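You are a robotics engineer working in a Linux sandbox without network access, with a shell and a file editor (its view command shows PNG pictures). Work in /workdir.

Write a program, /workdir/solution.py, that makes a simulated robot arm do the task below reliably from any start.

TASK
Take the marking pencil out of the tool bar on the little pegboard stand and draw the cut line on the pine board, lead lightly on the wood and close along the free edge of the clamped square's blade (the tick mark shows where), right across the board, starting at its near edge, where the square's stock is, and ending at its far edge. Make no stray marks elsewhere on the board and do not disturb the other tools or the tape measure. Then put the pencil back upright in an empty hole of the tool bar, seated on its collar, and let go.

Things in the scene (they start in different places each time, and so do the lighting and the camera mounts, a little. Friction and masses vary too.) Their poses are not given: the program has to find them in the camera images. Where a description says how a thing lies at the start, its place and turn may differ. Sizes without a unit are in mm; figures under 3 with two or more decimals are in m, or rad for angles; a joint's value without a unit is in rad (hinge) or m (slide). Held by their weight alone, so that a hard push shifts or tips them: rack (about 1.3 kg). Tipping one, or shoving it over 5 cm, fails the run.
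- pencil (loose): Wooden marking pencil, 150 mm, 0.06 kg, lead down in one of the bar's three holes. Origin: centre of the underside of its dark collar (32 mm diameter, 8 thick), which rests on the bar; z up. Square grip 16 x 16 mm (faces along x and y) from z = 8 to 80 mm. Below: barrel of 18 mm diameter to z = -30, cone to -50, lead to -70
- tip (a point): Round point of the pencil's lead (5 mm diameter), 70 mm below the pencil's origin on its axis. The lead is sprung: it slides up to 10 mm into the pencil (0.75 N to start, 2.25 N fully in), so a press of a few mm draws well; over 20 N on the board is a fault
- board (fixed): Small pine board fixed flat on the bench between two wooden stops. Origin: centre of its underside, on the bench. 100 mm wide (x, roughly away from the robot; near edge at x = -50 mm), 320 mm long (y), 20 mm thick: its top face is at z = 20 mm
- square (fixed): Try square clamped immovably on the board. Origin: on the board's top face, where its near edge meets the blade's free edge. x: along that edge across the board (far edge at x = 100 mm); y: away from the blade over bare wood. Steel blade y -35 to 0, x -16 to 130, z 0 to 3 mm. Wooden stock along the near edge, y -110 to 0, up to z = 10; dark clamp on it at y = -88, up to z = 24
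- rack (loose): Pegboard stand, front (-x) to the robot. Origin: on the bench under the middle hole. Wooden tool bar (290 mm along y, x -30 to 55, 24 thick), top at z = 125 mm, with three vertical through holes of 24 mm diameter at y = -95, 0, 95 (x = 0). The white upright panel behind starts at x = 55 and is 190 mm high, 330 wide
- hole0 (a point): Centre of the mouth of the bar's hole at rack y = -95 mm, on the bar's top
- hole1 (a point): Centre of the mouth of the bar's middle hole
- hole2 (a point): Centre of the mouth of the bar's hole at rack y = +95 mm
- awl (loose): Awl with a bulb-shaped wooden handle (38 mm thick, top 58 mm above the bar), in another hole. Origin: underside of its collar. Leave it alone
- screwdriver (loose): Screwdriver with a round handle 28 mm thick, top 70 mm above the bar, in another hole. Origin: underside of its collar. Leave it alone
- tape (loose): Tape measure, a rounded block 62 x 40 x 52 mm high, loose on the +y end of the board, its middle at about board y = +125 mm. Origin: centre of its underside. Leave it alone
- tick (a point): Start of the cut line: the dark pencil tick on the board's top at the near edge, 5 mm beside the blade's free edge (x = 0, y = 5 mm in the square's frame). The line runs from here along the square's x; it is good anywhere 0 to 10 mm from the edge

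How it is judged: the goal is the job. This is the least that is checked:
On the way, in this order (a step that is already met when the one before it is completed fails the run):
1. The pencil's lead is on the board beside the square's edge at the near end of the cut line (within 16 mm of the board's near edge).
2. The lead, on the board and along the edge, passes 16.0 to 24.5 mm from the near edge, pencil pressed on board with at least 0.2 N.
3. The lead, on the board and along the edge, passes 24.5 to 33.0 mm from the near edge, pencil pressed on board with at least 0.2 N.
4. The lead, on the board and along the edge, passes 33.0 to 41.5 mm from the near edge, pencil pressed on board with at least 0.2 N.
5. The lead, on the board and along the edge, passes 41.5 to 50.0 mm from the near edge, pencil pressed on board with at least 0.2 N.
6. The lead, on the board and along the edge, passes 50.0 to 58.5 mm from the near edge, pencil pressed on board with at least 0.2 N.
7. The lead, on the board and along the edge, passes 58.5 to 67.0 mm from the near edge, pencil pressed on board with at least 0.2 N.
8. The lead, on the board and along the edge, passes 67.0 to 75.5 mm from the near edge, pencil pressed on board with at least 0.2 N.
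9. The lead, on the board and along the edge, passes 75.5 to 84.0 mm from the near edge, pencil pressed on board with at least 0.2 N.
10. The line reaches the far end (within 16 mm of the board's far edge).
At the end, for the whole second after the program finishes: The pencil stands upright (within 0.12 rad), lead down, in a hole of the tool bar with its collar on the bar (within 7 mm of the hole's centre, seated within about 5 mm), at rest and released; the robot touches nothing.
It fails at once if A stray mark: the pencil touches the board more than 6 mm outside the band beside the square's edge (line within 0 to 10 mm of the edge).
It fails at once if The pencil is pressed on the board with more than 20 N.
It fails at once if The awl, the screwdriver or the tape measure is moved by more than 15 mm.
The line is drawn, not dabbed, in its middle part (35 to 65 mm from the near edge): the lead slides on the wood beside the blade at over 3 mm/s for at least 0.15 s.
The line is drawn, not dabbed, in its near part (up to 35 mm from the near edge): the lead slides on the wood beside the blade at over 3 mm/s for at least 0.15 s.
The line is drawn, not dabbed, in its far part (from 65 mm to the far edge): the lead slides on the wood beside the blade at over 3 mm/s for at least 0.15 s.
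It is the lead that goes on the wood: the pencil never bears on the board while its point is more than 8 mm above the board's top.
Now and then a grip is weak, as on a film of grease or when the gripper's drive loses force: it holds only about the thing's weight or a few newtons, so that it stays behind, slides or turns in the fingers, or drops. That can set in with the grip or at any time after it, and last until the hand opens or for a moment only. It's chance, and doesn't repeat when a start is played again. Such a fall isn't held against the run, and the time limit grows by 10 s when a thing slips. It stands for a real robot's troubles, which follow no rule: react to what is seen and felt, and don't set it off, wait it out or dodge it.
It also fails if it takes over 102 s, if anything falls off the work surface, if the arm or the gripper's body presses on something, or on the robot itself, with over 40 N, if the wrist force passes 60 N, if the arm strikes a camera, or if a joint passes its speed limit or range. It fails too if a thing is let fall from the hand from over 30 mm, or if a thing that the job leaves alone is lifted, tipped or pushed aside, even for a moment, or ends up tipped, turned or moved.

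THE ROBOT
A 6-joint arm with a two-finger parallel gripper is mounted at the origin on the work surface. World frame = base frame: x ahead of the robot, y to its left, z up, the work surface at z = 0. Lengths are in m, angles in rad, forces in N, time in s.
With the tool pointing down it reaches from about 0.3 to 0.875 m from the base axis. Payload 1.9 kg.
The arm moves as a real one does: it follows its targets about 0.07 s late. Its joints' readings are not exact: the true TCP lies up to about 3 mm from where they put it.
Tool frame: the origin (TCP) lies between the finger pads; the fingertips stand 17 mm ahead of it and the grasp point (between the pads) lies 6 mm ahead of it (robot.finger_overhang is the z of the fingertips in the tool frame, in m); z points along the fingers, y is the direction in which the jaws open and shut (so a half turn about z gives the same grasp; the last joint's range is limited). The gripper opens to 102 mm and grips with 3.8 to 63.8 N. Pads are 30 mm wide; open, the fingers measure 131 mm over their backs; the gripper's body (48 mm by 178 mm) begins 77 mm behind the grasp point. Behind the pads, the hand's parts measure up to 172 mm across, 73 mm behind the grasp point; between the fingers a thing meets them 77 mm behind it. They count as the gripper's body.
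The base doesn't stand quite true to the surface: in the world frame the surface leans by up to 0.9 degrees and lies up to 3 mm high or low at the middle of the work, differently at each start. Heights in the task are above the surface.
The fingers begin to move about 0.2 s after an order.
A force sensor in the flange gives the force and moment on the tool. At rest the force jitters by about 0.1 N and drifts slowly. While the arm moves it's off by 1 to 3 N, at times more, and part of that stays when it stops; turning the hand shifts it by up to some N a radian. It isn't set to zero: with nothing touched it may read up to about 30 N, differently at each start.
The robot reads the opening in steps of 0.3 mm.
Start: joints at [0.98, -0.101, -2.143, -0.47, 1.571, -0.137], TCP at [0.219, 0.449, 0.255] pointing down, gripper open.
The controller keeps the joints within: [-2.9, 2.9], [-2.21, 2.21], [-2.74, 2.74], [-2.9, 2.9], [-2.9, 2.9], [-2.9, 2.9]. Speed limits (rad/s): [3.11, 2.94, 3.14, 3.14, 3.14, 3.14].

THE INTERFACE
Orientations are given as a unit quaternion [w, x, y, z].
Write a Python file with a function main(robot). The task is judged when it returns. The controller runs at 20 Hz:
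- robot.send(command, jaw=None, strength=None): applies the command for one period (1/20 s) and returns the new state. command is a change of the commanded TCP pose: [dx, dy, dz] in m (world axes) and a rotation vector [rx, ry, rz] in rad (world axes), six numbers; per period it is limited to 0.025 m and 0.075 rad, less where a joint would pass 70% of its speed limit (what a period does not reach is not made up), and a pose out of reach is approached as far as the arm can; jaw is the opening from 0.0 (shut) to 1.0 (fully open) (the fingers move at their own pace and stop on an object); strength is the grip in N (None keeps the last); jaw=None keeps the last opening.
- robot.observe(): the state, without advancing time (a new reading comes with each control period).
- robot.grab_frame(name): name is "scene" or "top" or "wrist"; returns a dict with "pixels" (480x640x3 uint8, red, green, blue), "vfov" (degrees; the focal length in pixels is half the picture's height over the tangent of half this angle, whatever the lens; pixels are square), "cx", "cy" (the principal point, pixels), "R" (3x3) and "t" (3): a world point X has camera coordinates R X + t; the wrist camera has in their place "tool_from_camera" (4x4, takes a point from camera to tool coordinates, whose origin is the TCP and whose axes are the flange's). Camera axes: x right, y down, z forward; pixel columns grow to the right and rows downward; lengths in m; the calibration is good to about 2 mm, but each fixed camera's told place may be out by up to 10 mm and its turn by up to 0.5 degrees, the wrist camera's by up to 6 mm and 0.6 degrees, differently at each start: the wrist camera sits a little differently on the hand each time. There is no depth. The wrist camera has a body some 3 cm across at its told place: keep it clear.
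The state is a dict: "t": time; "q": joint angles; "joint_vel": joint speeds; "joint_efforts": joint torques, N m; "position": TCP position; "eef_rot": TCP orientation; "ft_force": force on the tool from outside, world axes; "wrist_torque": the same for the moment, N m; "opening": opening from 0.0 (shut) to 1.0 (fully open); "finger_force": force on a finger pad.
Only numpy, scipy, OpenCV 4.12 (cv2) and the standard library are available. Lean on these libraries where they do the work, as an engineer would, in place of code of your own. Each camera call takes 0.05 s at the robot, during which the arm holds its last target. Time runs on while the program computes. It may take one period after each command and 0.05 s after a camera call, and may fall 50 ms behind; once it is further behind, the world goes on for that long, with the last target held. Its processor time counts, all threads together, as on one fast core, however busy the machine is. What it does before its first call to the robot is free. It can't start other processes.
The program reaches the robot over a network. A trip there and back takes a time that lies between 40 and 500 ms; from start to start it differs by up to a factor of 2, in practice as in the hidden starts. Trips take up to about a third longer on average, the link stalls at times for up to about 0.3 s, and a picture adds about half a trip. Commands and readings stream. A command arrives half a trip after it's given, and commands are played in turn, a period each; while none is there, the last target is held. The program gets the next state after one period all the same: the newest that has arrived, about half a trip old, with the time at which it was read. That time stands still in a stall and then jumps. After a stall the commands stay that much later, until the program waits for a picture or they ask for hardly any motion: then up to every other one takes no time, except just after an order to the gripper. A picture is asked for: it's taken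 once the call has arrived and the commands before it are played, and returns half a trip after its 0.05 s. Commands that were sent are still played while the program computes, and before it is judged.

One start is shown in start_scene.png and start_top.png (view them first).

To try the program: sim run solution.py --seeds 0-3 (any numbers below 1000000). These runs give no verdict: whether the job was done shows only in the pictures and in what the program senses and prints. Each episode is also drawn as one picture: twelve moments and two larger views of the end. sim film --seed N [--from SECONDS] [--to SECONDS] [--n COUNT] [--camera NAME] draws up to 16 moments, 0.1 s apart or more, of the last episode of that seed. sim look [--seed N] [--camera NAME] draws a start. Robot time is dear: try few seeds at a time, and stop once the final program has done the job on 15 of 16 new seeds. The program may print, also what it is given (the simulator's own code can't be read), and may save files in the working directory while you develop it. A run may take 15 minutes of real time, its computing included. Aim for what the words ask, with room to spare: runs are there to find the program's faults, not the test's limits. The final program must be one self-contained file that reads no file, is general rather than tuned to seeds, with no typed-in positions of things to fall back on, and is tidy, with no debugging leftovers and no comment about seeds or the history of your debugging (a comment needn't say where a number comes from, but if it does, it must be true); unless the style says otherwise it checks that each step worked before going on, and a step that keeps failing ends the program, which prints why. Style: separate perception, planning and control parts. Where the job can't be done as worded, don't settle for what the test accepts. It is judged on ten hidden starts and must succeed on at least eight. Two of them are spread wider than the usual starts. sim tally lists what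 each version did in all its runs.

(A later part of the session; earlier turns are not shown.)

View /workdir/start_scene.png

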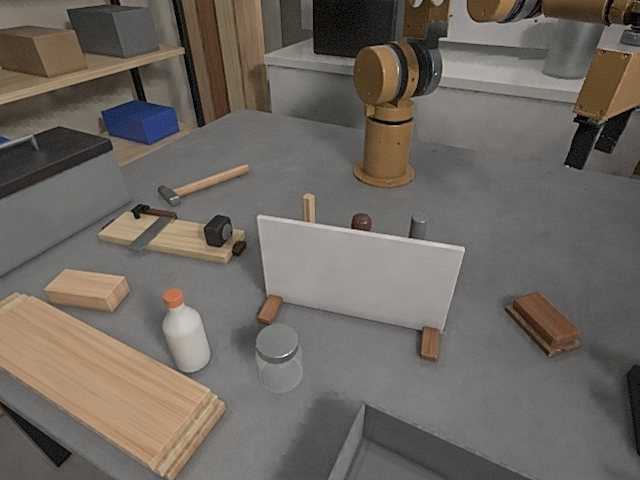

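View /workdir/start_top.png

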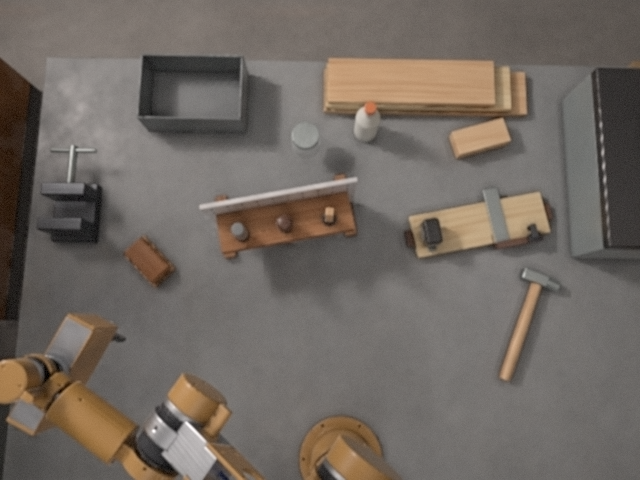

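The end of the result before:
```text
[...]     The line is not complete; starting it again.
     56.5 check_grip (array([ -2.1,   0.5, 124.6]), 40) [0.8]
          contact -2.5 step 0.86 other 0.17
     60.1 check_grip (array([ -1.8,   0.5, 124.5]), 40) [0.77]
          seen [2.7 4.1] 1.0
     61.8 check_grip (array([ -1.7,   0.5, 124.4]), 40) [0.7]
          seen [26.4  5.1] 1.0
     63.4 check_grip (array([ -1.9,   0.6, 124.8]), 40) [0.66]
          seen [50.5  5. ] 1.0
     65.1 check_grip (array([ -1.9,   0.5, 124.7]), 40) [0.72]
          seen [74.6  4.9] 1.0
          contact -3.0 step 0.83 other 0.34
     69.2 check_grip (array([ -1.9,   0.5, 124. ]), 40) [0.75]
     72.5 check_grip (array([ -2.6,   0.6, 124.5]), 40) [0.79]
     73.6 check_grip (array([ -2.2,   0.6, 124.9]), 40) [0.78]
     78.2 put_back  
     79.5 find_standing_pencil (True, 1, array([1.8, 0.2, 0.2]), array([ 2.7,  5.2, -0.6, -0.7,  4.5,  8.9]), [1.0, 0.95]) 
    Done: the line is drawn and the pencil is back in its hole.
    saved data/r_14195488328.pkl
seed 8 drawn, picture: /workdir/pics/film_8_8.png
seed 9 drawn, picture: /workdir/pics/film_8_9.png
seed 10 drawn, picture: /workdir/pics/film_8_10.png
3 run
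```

```bash
cd /workdir; cat > replay.py <<'E'
# offline: rebuild the survey from a recording
import sys,pickle,time
exec(open('solution.py').read())
np.set_printoptions(suppress=True,linewidth=190,precision=1)
def load(fn):
    fr,log=pickle.load(open(fn,'rb')); P=[Picture(f[1],f[2]) for f in fr]
    o=Overview(P[0]); S=Survey(); S.expect('rack',o.rack()); S.expect('square',o.board_and_square()[1])
    S.align('rack',P[1],(-2,0,2),30,2); S.add('rack',P[1]); h=rank_holes(P[1],S.camera_from_world(P[1])@S['rack'])[0]
    S.align('square',P[2],(-2,0,2),30,2); [S.add('square',P[i]) for i in (2,3,4)]; S.add('rack',P[5],(4,2))
    S.expect('pencil',S['rack']@pose(HOLES[h])); S.align('pencil',P[5],np.arange(-45,45,5),9,1); S.add('pencil',P[5],(3,2)); S.add('pencil',P[6],(4,2))
    st=next(s for c,k,s in log if s['opening']<0.17)
    return fr,log,P,S,held_between_pads(tool_pose(st),S['pencil'])
E
cat > t3.py <<'E'
exec(open('replay.py').read())
import glob
ims=[]; plots=[]
for fn,ids in zip(('data/r_14160532130.pkl','data/r_14175409403.pkl','data/r_14195488328.pkl'),((7,12),(7,15),(7,18,20,21))):
    fr,log,P,S,held=load(fn); print(apply(held,TIP)*1e3,[(i,round(f[2]['t'],1)) for i,f in enumerate(fr)])
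    for i in ids:
        p=P[i];T=S.camera_from_tool(p)@held; u0=np.int32(p.project(T,[0,0,0.02]))+[-35,-85]
        im=cv2.resize(fr[i][1]['pixels'][u0[1]:u0[1]+220,u0[0]:u0[0]+80,::-1],None,fx=4,fy=4,interpolation=cv2.INTER_CUBIC); im=cv2.copyMakeBorder((255*(im/255)**.7).astype(np.uint8),0,880-len(im),0,0,0)
        for u in p.project(T,held_pencil_edges(p,T,hand_mask(p,S.camera_from_tool(p),2),0).points): cv2.circle(im,tuple(np.int32((u-u0+.5)*4)),1,(0,255,0))
        ims.append(im)
    t=np.array([s['t'] for _,_,s in log]); z=np.array([s['position'][2] for _,_,s in log]); F=np.array([s['ft_force'][2] for _,_,s in log])
    k=np.where((z<0.15))[0]; im=np.full((330,1900,3),255,np.uint8); k=k[:470]
    for y in range(0,330,50): cv2.line(im,(0,y),(1900,y),(220,220,220))
    cv2.polylines(im,[np.int32(np.c_[np.arange(len(k))*4,200-(F[k]-np.median(F[k[:30]]))*50])],False,(0,0,255)); cv2.polylines(im,[np.int32(np.c_[np.arange(len(k))*4,320-(z[k]-z[k].min())*1e4])],False,(255,0,0)); plots.append(im)
cv2.imwrite('m1.png',np.hstack(ims)); cv2.imwrite('m2.png',np.vstack(plots))
E
python3 t3.py
```

View /workdir/m1.png

View /workdir/m2.png

```text
[ -1.6   0.  116.7] [(0, 0.2), (1, 2.8), (2, 5.5), (3, 7.7), (4, 9.0), (5, 12.1), (6, 13.5), (7, 16.6), (8, 18.3), (9, 21.6), (10, 23.0), (11, 28.0), (12, 29.6), (13, 31.3), (14, 32.9), (15, 37.0), (16, 40.7), (17, 41.8), (18, 48.1)]
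[ -1.4   0.  116.3] [(0, 0.2), (1, 2.7), (2, 5.4), (3, 7.6), (4, 8.9), (5, 11.8), (6, 13.4), (7, 16.5), (8, 21.4), (9, 23.0), (10, 26.1), (11, 27.9), (12, 31.0), (13, 32.3), (14, 35.6), (15, 37.3), (16, 39.0), (17, 40.7), (18, 44.8), (19, 48.1), (20, 49.3), (21, 55.6)]
[ -1.6   0.  116.4] [(0, 0.2), (1, 2.8), (2, 5.4), (3, 7.6), (4, 8.8), (5, 11.4), (6, 13.0), (7, 16.0), (8, 20.5), (9, 22.1), (10, 25.0), (11, 26.8), (12, 27.7), (13, 33.9), (14, 35.5), (15, 38.5), (16, 40.1), (17, 43.2), (18, 44.5), (19, 48.0), (20, 49.6), (21, 50.0), (22, 51.5), (23, 52.6), (24, 54.3), (25, 55.4), (26, 56.5), (27, 60.1), (28, 61.8), (29, 63.4), (30, 65.1), (31, 69.2), (32, 72.5), (33, 73.6), (34, 79.5)]
```

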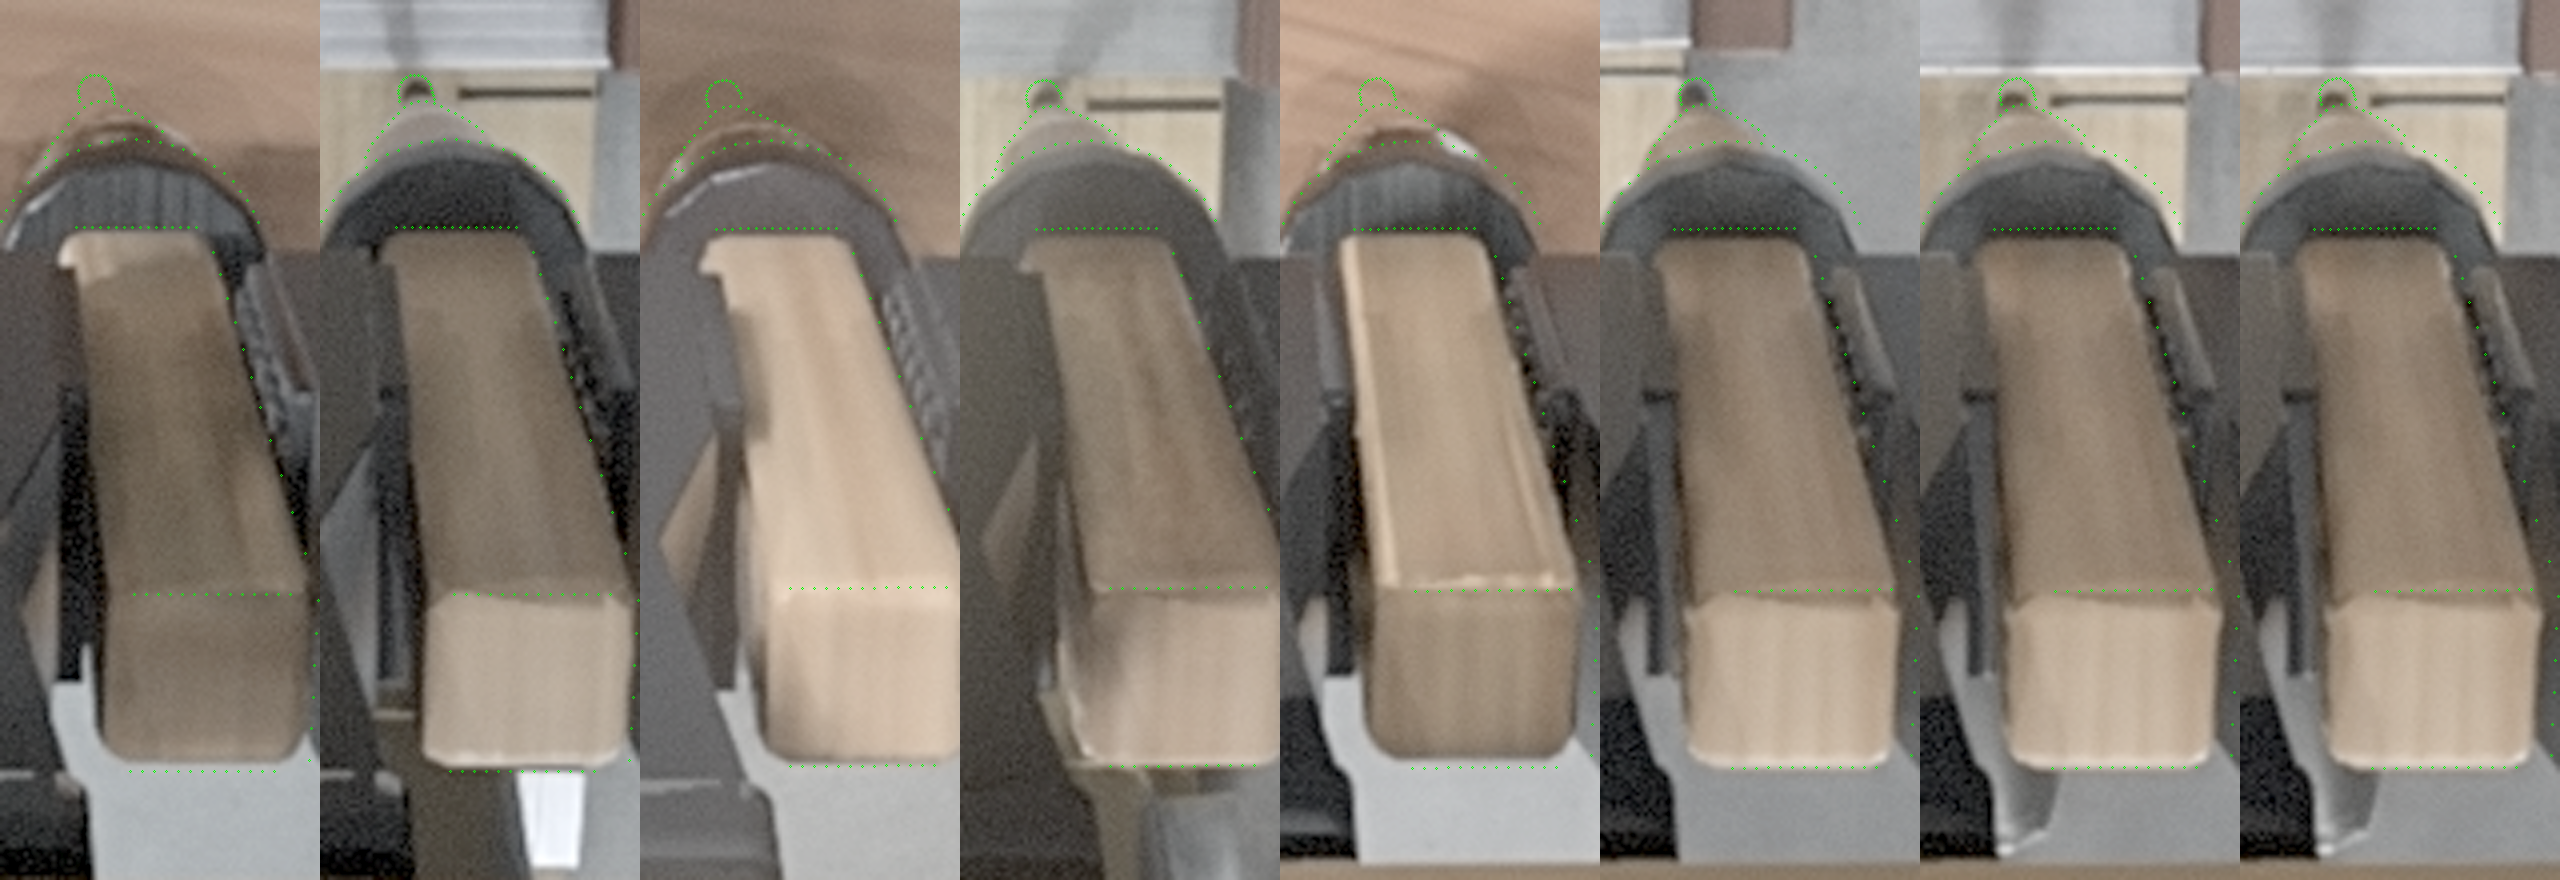

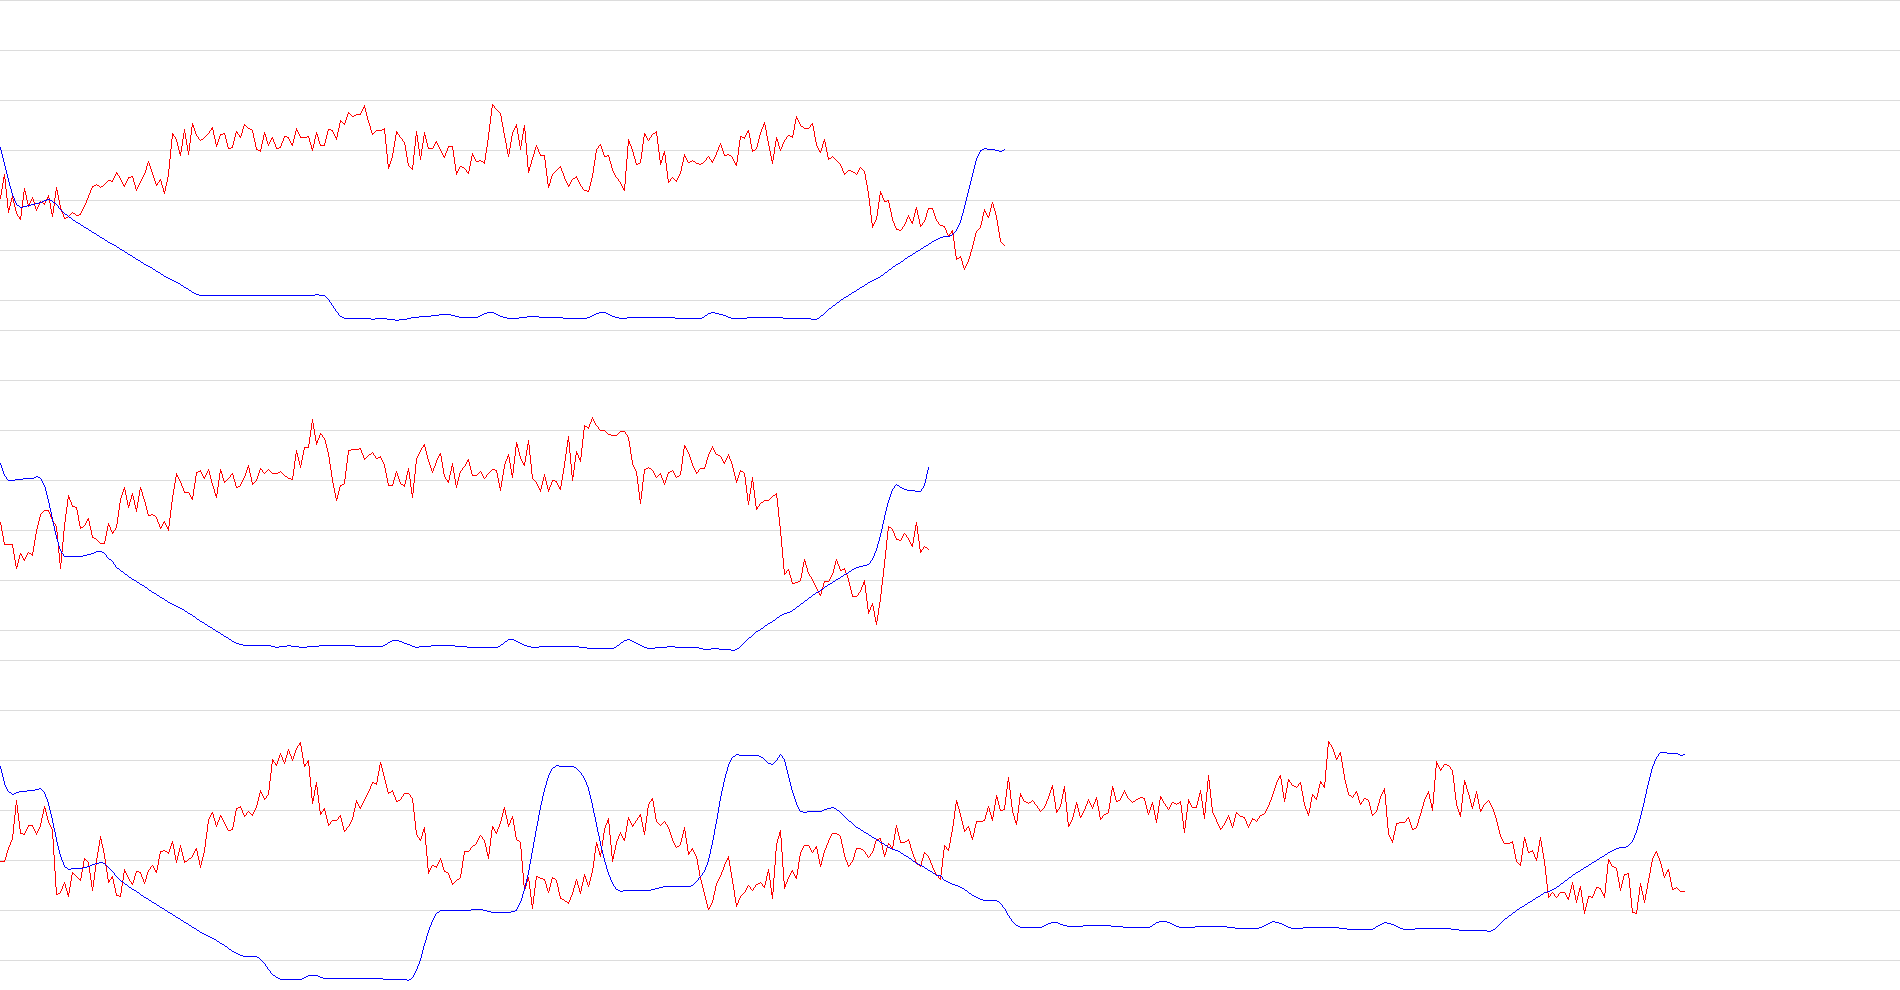

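```bash
cd /workdir; cat > t4.py <<'E'
exec(open('replay.py').read())
np.set_printoptions(precision=2)
D=[]
for fn,ids in zip(('data/r_14160532130.pkl','data/r_14175409403.pkl','data/r_14195488328.pkl'),(range(7,18),range(10,21),range(15,22))):
    fr,log,P,S,held=load(fn); D.append((P,S,held,ids))
def mk(j,fl,e,ez,cr,cz):
    def held_pencil_edges(picture,T,hand,press):
        n=8
        grip=outline(picture,T,box((-j,j),(-fl,fl),(8,79)),WARM+LIGHT/2,2)
        flank=(grip.normals[:,0]>0.8)&(np.arange(len(grip.points))%4==0)
        end=outline(picture,T,box((-e,e),(-6,6),(ez,)),ANY,3)
        parts=[select(grip,flank|(grip.normals[:,1]<-0.8)),select(end,abs(end.normals[:,1])>0.8)]
        hidden=hand|picture.silhouette(T,GRIP,2)
        parts.append(seen_past(hidden,picture,T,outline(picture,T,rings((cr,cz)),-LIGHT,3)))
        hidden=hidden|picture.silhouette(T,COLLAR,1)
        for solid,w,step in ((BARREL,WARM,2),(LEAD+press*UP,-LIGHT,1)):
            parts.append(seen_past(hidden,picture,T,outline(picture,T,solid,w,step))); hidden=hidden|picture.silhouette(T,solid,1)
        return join(*parts)
    return held_pencil_edges
AG=[];_f=fit_edges
def fit_edges(*a):
    r=_f(*a);AG.append(r[2]);return r
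def lead_press(picture,T):
    across=np.linspace(-0.5,0.5,5); ring=np.c_[np.cos(across),np.sin(across),0*across]
    eye=inverse(T)[:3,3]; ring=ring@pose(rotvec=azimuth(eye)*UP)[:3,:3].T
    axis=np.diff(picture.project(T,[TIP+10*MM*UP,TIP]),axis=0)[0]; n=np.tile(axis/np.linalg.norm(axis),(5,1))
    out=[]
    for r,z,w in ((2.5,-66,-LIGHT),(4,-50,LIGHT+WARM)):
        seen=find_edges(picture,T,Edges((ring*r+z*UP)*MM,n,np.tile(w,(5,1))),3.5)
        out.append(np.median(misfit(picture,T,*seen)) if len(seen[1])>2 else np.nan)
    return (out[0]-out[1])/np.linalg.norm(axis)*10
for par in [(7.5,7.5,7.5,79.5,15.3,8),(7.2,7.5,7.3,79.5,15.3,8),(7.2,7.3,7.3,79.5,15.5,7.5),(7,7.2,7.2,79.5,15.2,7.5)]:
    held_pencil_edges=mk(*par); print(par)
    for P,S,held,ids in D:
        r=[];ag=[];lp=[]
        for i in ids:
            pr=0.0045 if apply(inverse(S['square'])@P[i].tool@held,TIP)[2]<0 else 0
            n=len(AG);h=track_held(P[i],S.camera_from_tool(P[i]),held,pr); r.append((apply(h,TIP)-apply(held,TIP))*1e3); ag.append(AG[n]); lp.append((pr>0,round(float(lead_press(P[i],S.camera_from_tool(P[i])@h)),1)))
        r=np.array(r); print(' z',r[:,2],' x',r[:,0].mean().round(1),r[:,0].std().round(1),'ag',np.array(ag))
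        if par[0]==7.2 and par[1]==7.3: print('    ',[(int(a),b) for a,b in lp])
E
python3 t4.py
```

```text
(7.5, 7.5, 7.5, 79.5, 15.3, 8)
 z [ 1.79  1.75  0.27  0.86  0.18 -0.4   0.26  0.33  0.02  0.93  1.51]  x -0.3 0.5 ag [0.43 0.5  0.65 0.58 0.63 0.52 0.64 0.64 0.53 0.55 0.56]
 z [ 1.1   1.33  0.7   0.84  0.37  0.21 -0.64 -0.29  0.55  1.11  1.21]  x -0.7 0.4 ag [0.44 0.55 0.61 0.52 0.62 0.64 0.57 0.56 0.49 0.59 0.61]
 z [ 2.74  2.48 -0.03  0.69  0.78  0.94  0.94]  x -1.1 0.4 ag [0.49 0.62 0.7  0.68 0.7  0.52 0.51]
(7.2, 7.5, 7.3, 79.5, 15.3, 8)
 z [ 0.74  0.34 -1.05 -0.71 -0.78 -0.75 -0.73 -0.7  -1.35 -0.21  0.07]  x 0.3 0.3 ag [0.47 0.49 0.76 0.71 0.69 0.64 0.68 0.7  0.61 0.51 0.59]
 z [ 1.11  0.15 -0.97 -0.45 -0.9  -0.63 -1.01 -0.32 -0.85  0.47  0.53]  x -0.2 0.3 ag [0.45 0.55 0.67 0.61 0.67 0.64 0.58 0.6  0.57 0.59 0.6 ]
 z [ 1.09  0.59 -0.46 -0.41 -0.39 -0.32 -0.58]  x -0.5 0.2 ag [0.52 0.65 0.69 0.74 0.72 0.62 0.61]
(7.2, 7.3, 7.3, 79.5, 15.5, 7.5)
 z [ 0.69  0.08 -0.97 -0.81 -0.58 -0.59 -0.32 -0.33 -1.11 -0.8  -0.18]  x 0.3 0.2 ag [0.48 0.52 0.77 0.76 0.69 0.62 0.7  0.7  0.66 0.54 0.6 ]
     [(0, nan), (0, -3.2), (0, 1.4), (0, 0.7), (1, 4.5), (1, 4.4), (1, 4.6), (1, 4.2), (0, 0.7), (0, 3.0), (0, 1.4)]
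 z [ 0.6  -0.14 -0.78 -0.67 -0.72 -0.53 -0.87 -0.33 -0.92 -0.32 -0.21]  x -0.2 0.2 ag [0.45 0.51 0.69 0.63 0.69 0.64 0.6  0.62 0.59 0.53 0.54]
     [(0, nan), (0, 1.4), (0, 0.6), (0, nan), (1, 3.9), (1, 4.1), (1, 4.2), (1, 4.1), (0, 0.7), (0, 1.9), (0, 1.2)]
 z [ 1.05  0.66 -0.33 -0.27 -0.02 -0.23 -0.26]  x -0.6 0.1 ag [0.59 0.68 0.77 0.79 0.73 0.65 0.64]
     [(0, nan), (0, 1.3), (0, 0.9), (0, 1.3), (1, 2.2), (1, 2.3), (1, 2.8)]
(7, 7.2, 7.2, 79.5, 15.2, 7.5)
 z [ 0.21 -0.19 -2.05 -1.85 -1.59 -1.79 -1.54 -1.46 -2.09 -1.25 -0.18]  x 0.7 0.2 ag [0.48 0.52 0.78 0.76 0.69 0.64 0.71 0.69 0.66 0.54 0.6 ]
 z [ 0.11 -0.55 -1.88 -1.48 -1.8  -1.65 -1.84 -1.15 -1.61 -0.68 -0.58]  x 0.2 0.3 ag [0.48 0.54 0.71 0.64 0.69 0.65 0.61 0.63 0.59 0.59 0.59]
 z [-0.09 -0.28 -1.38 -1.38 -1.42 -1.3  -1.28]  x -0.1 0.1 ag [0.57 0.67 0.77 0.78 0.74 0.63 0.65]
```

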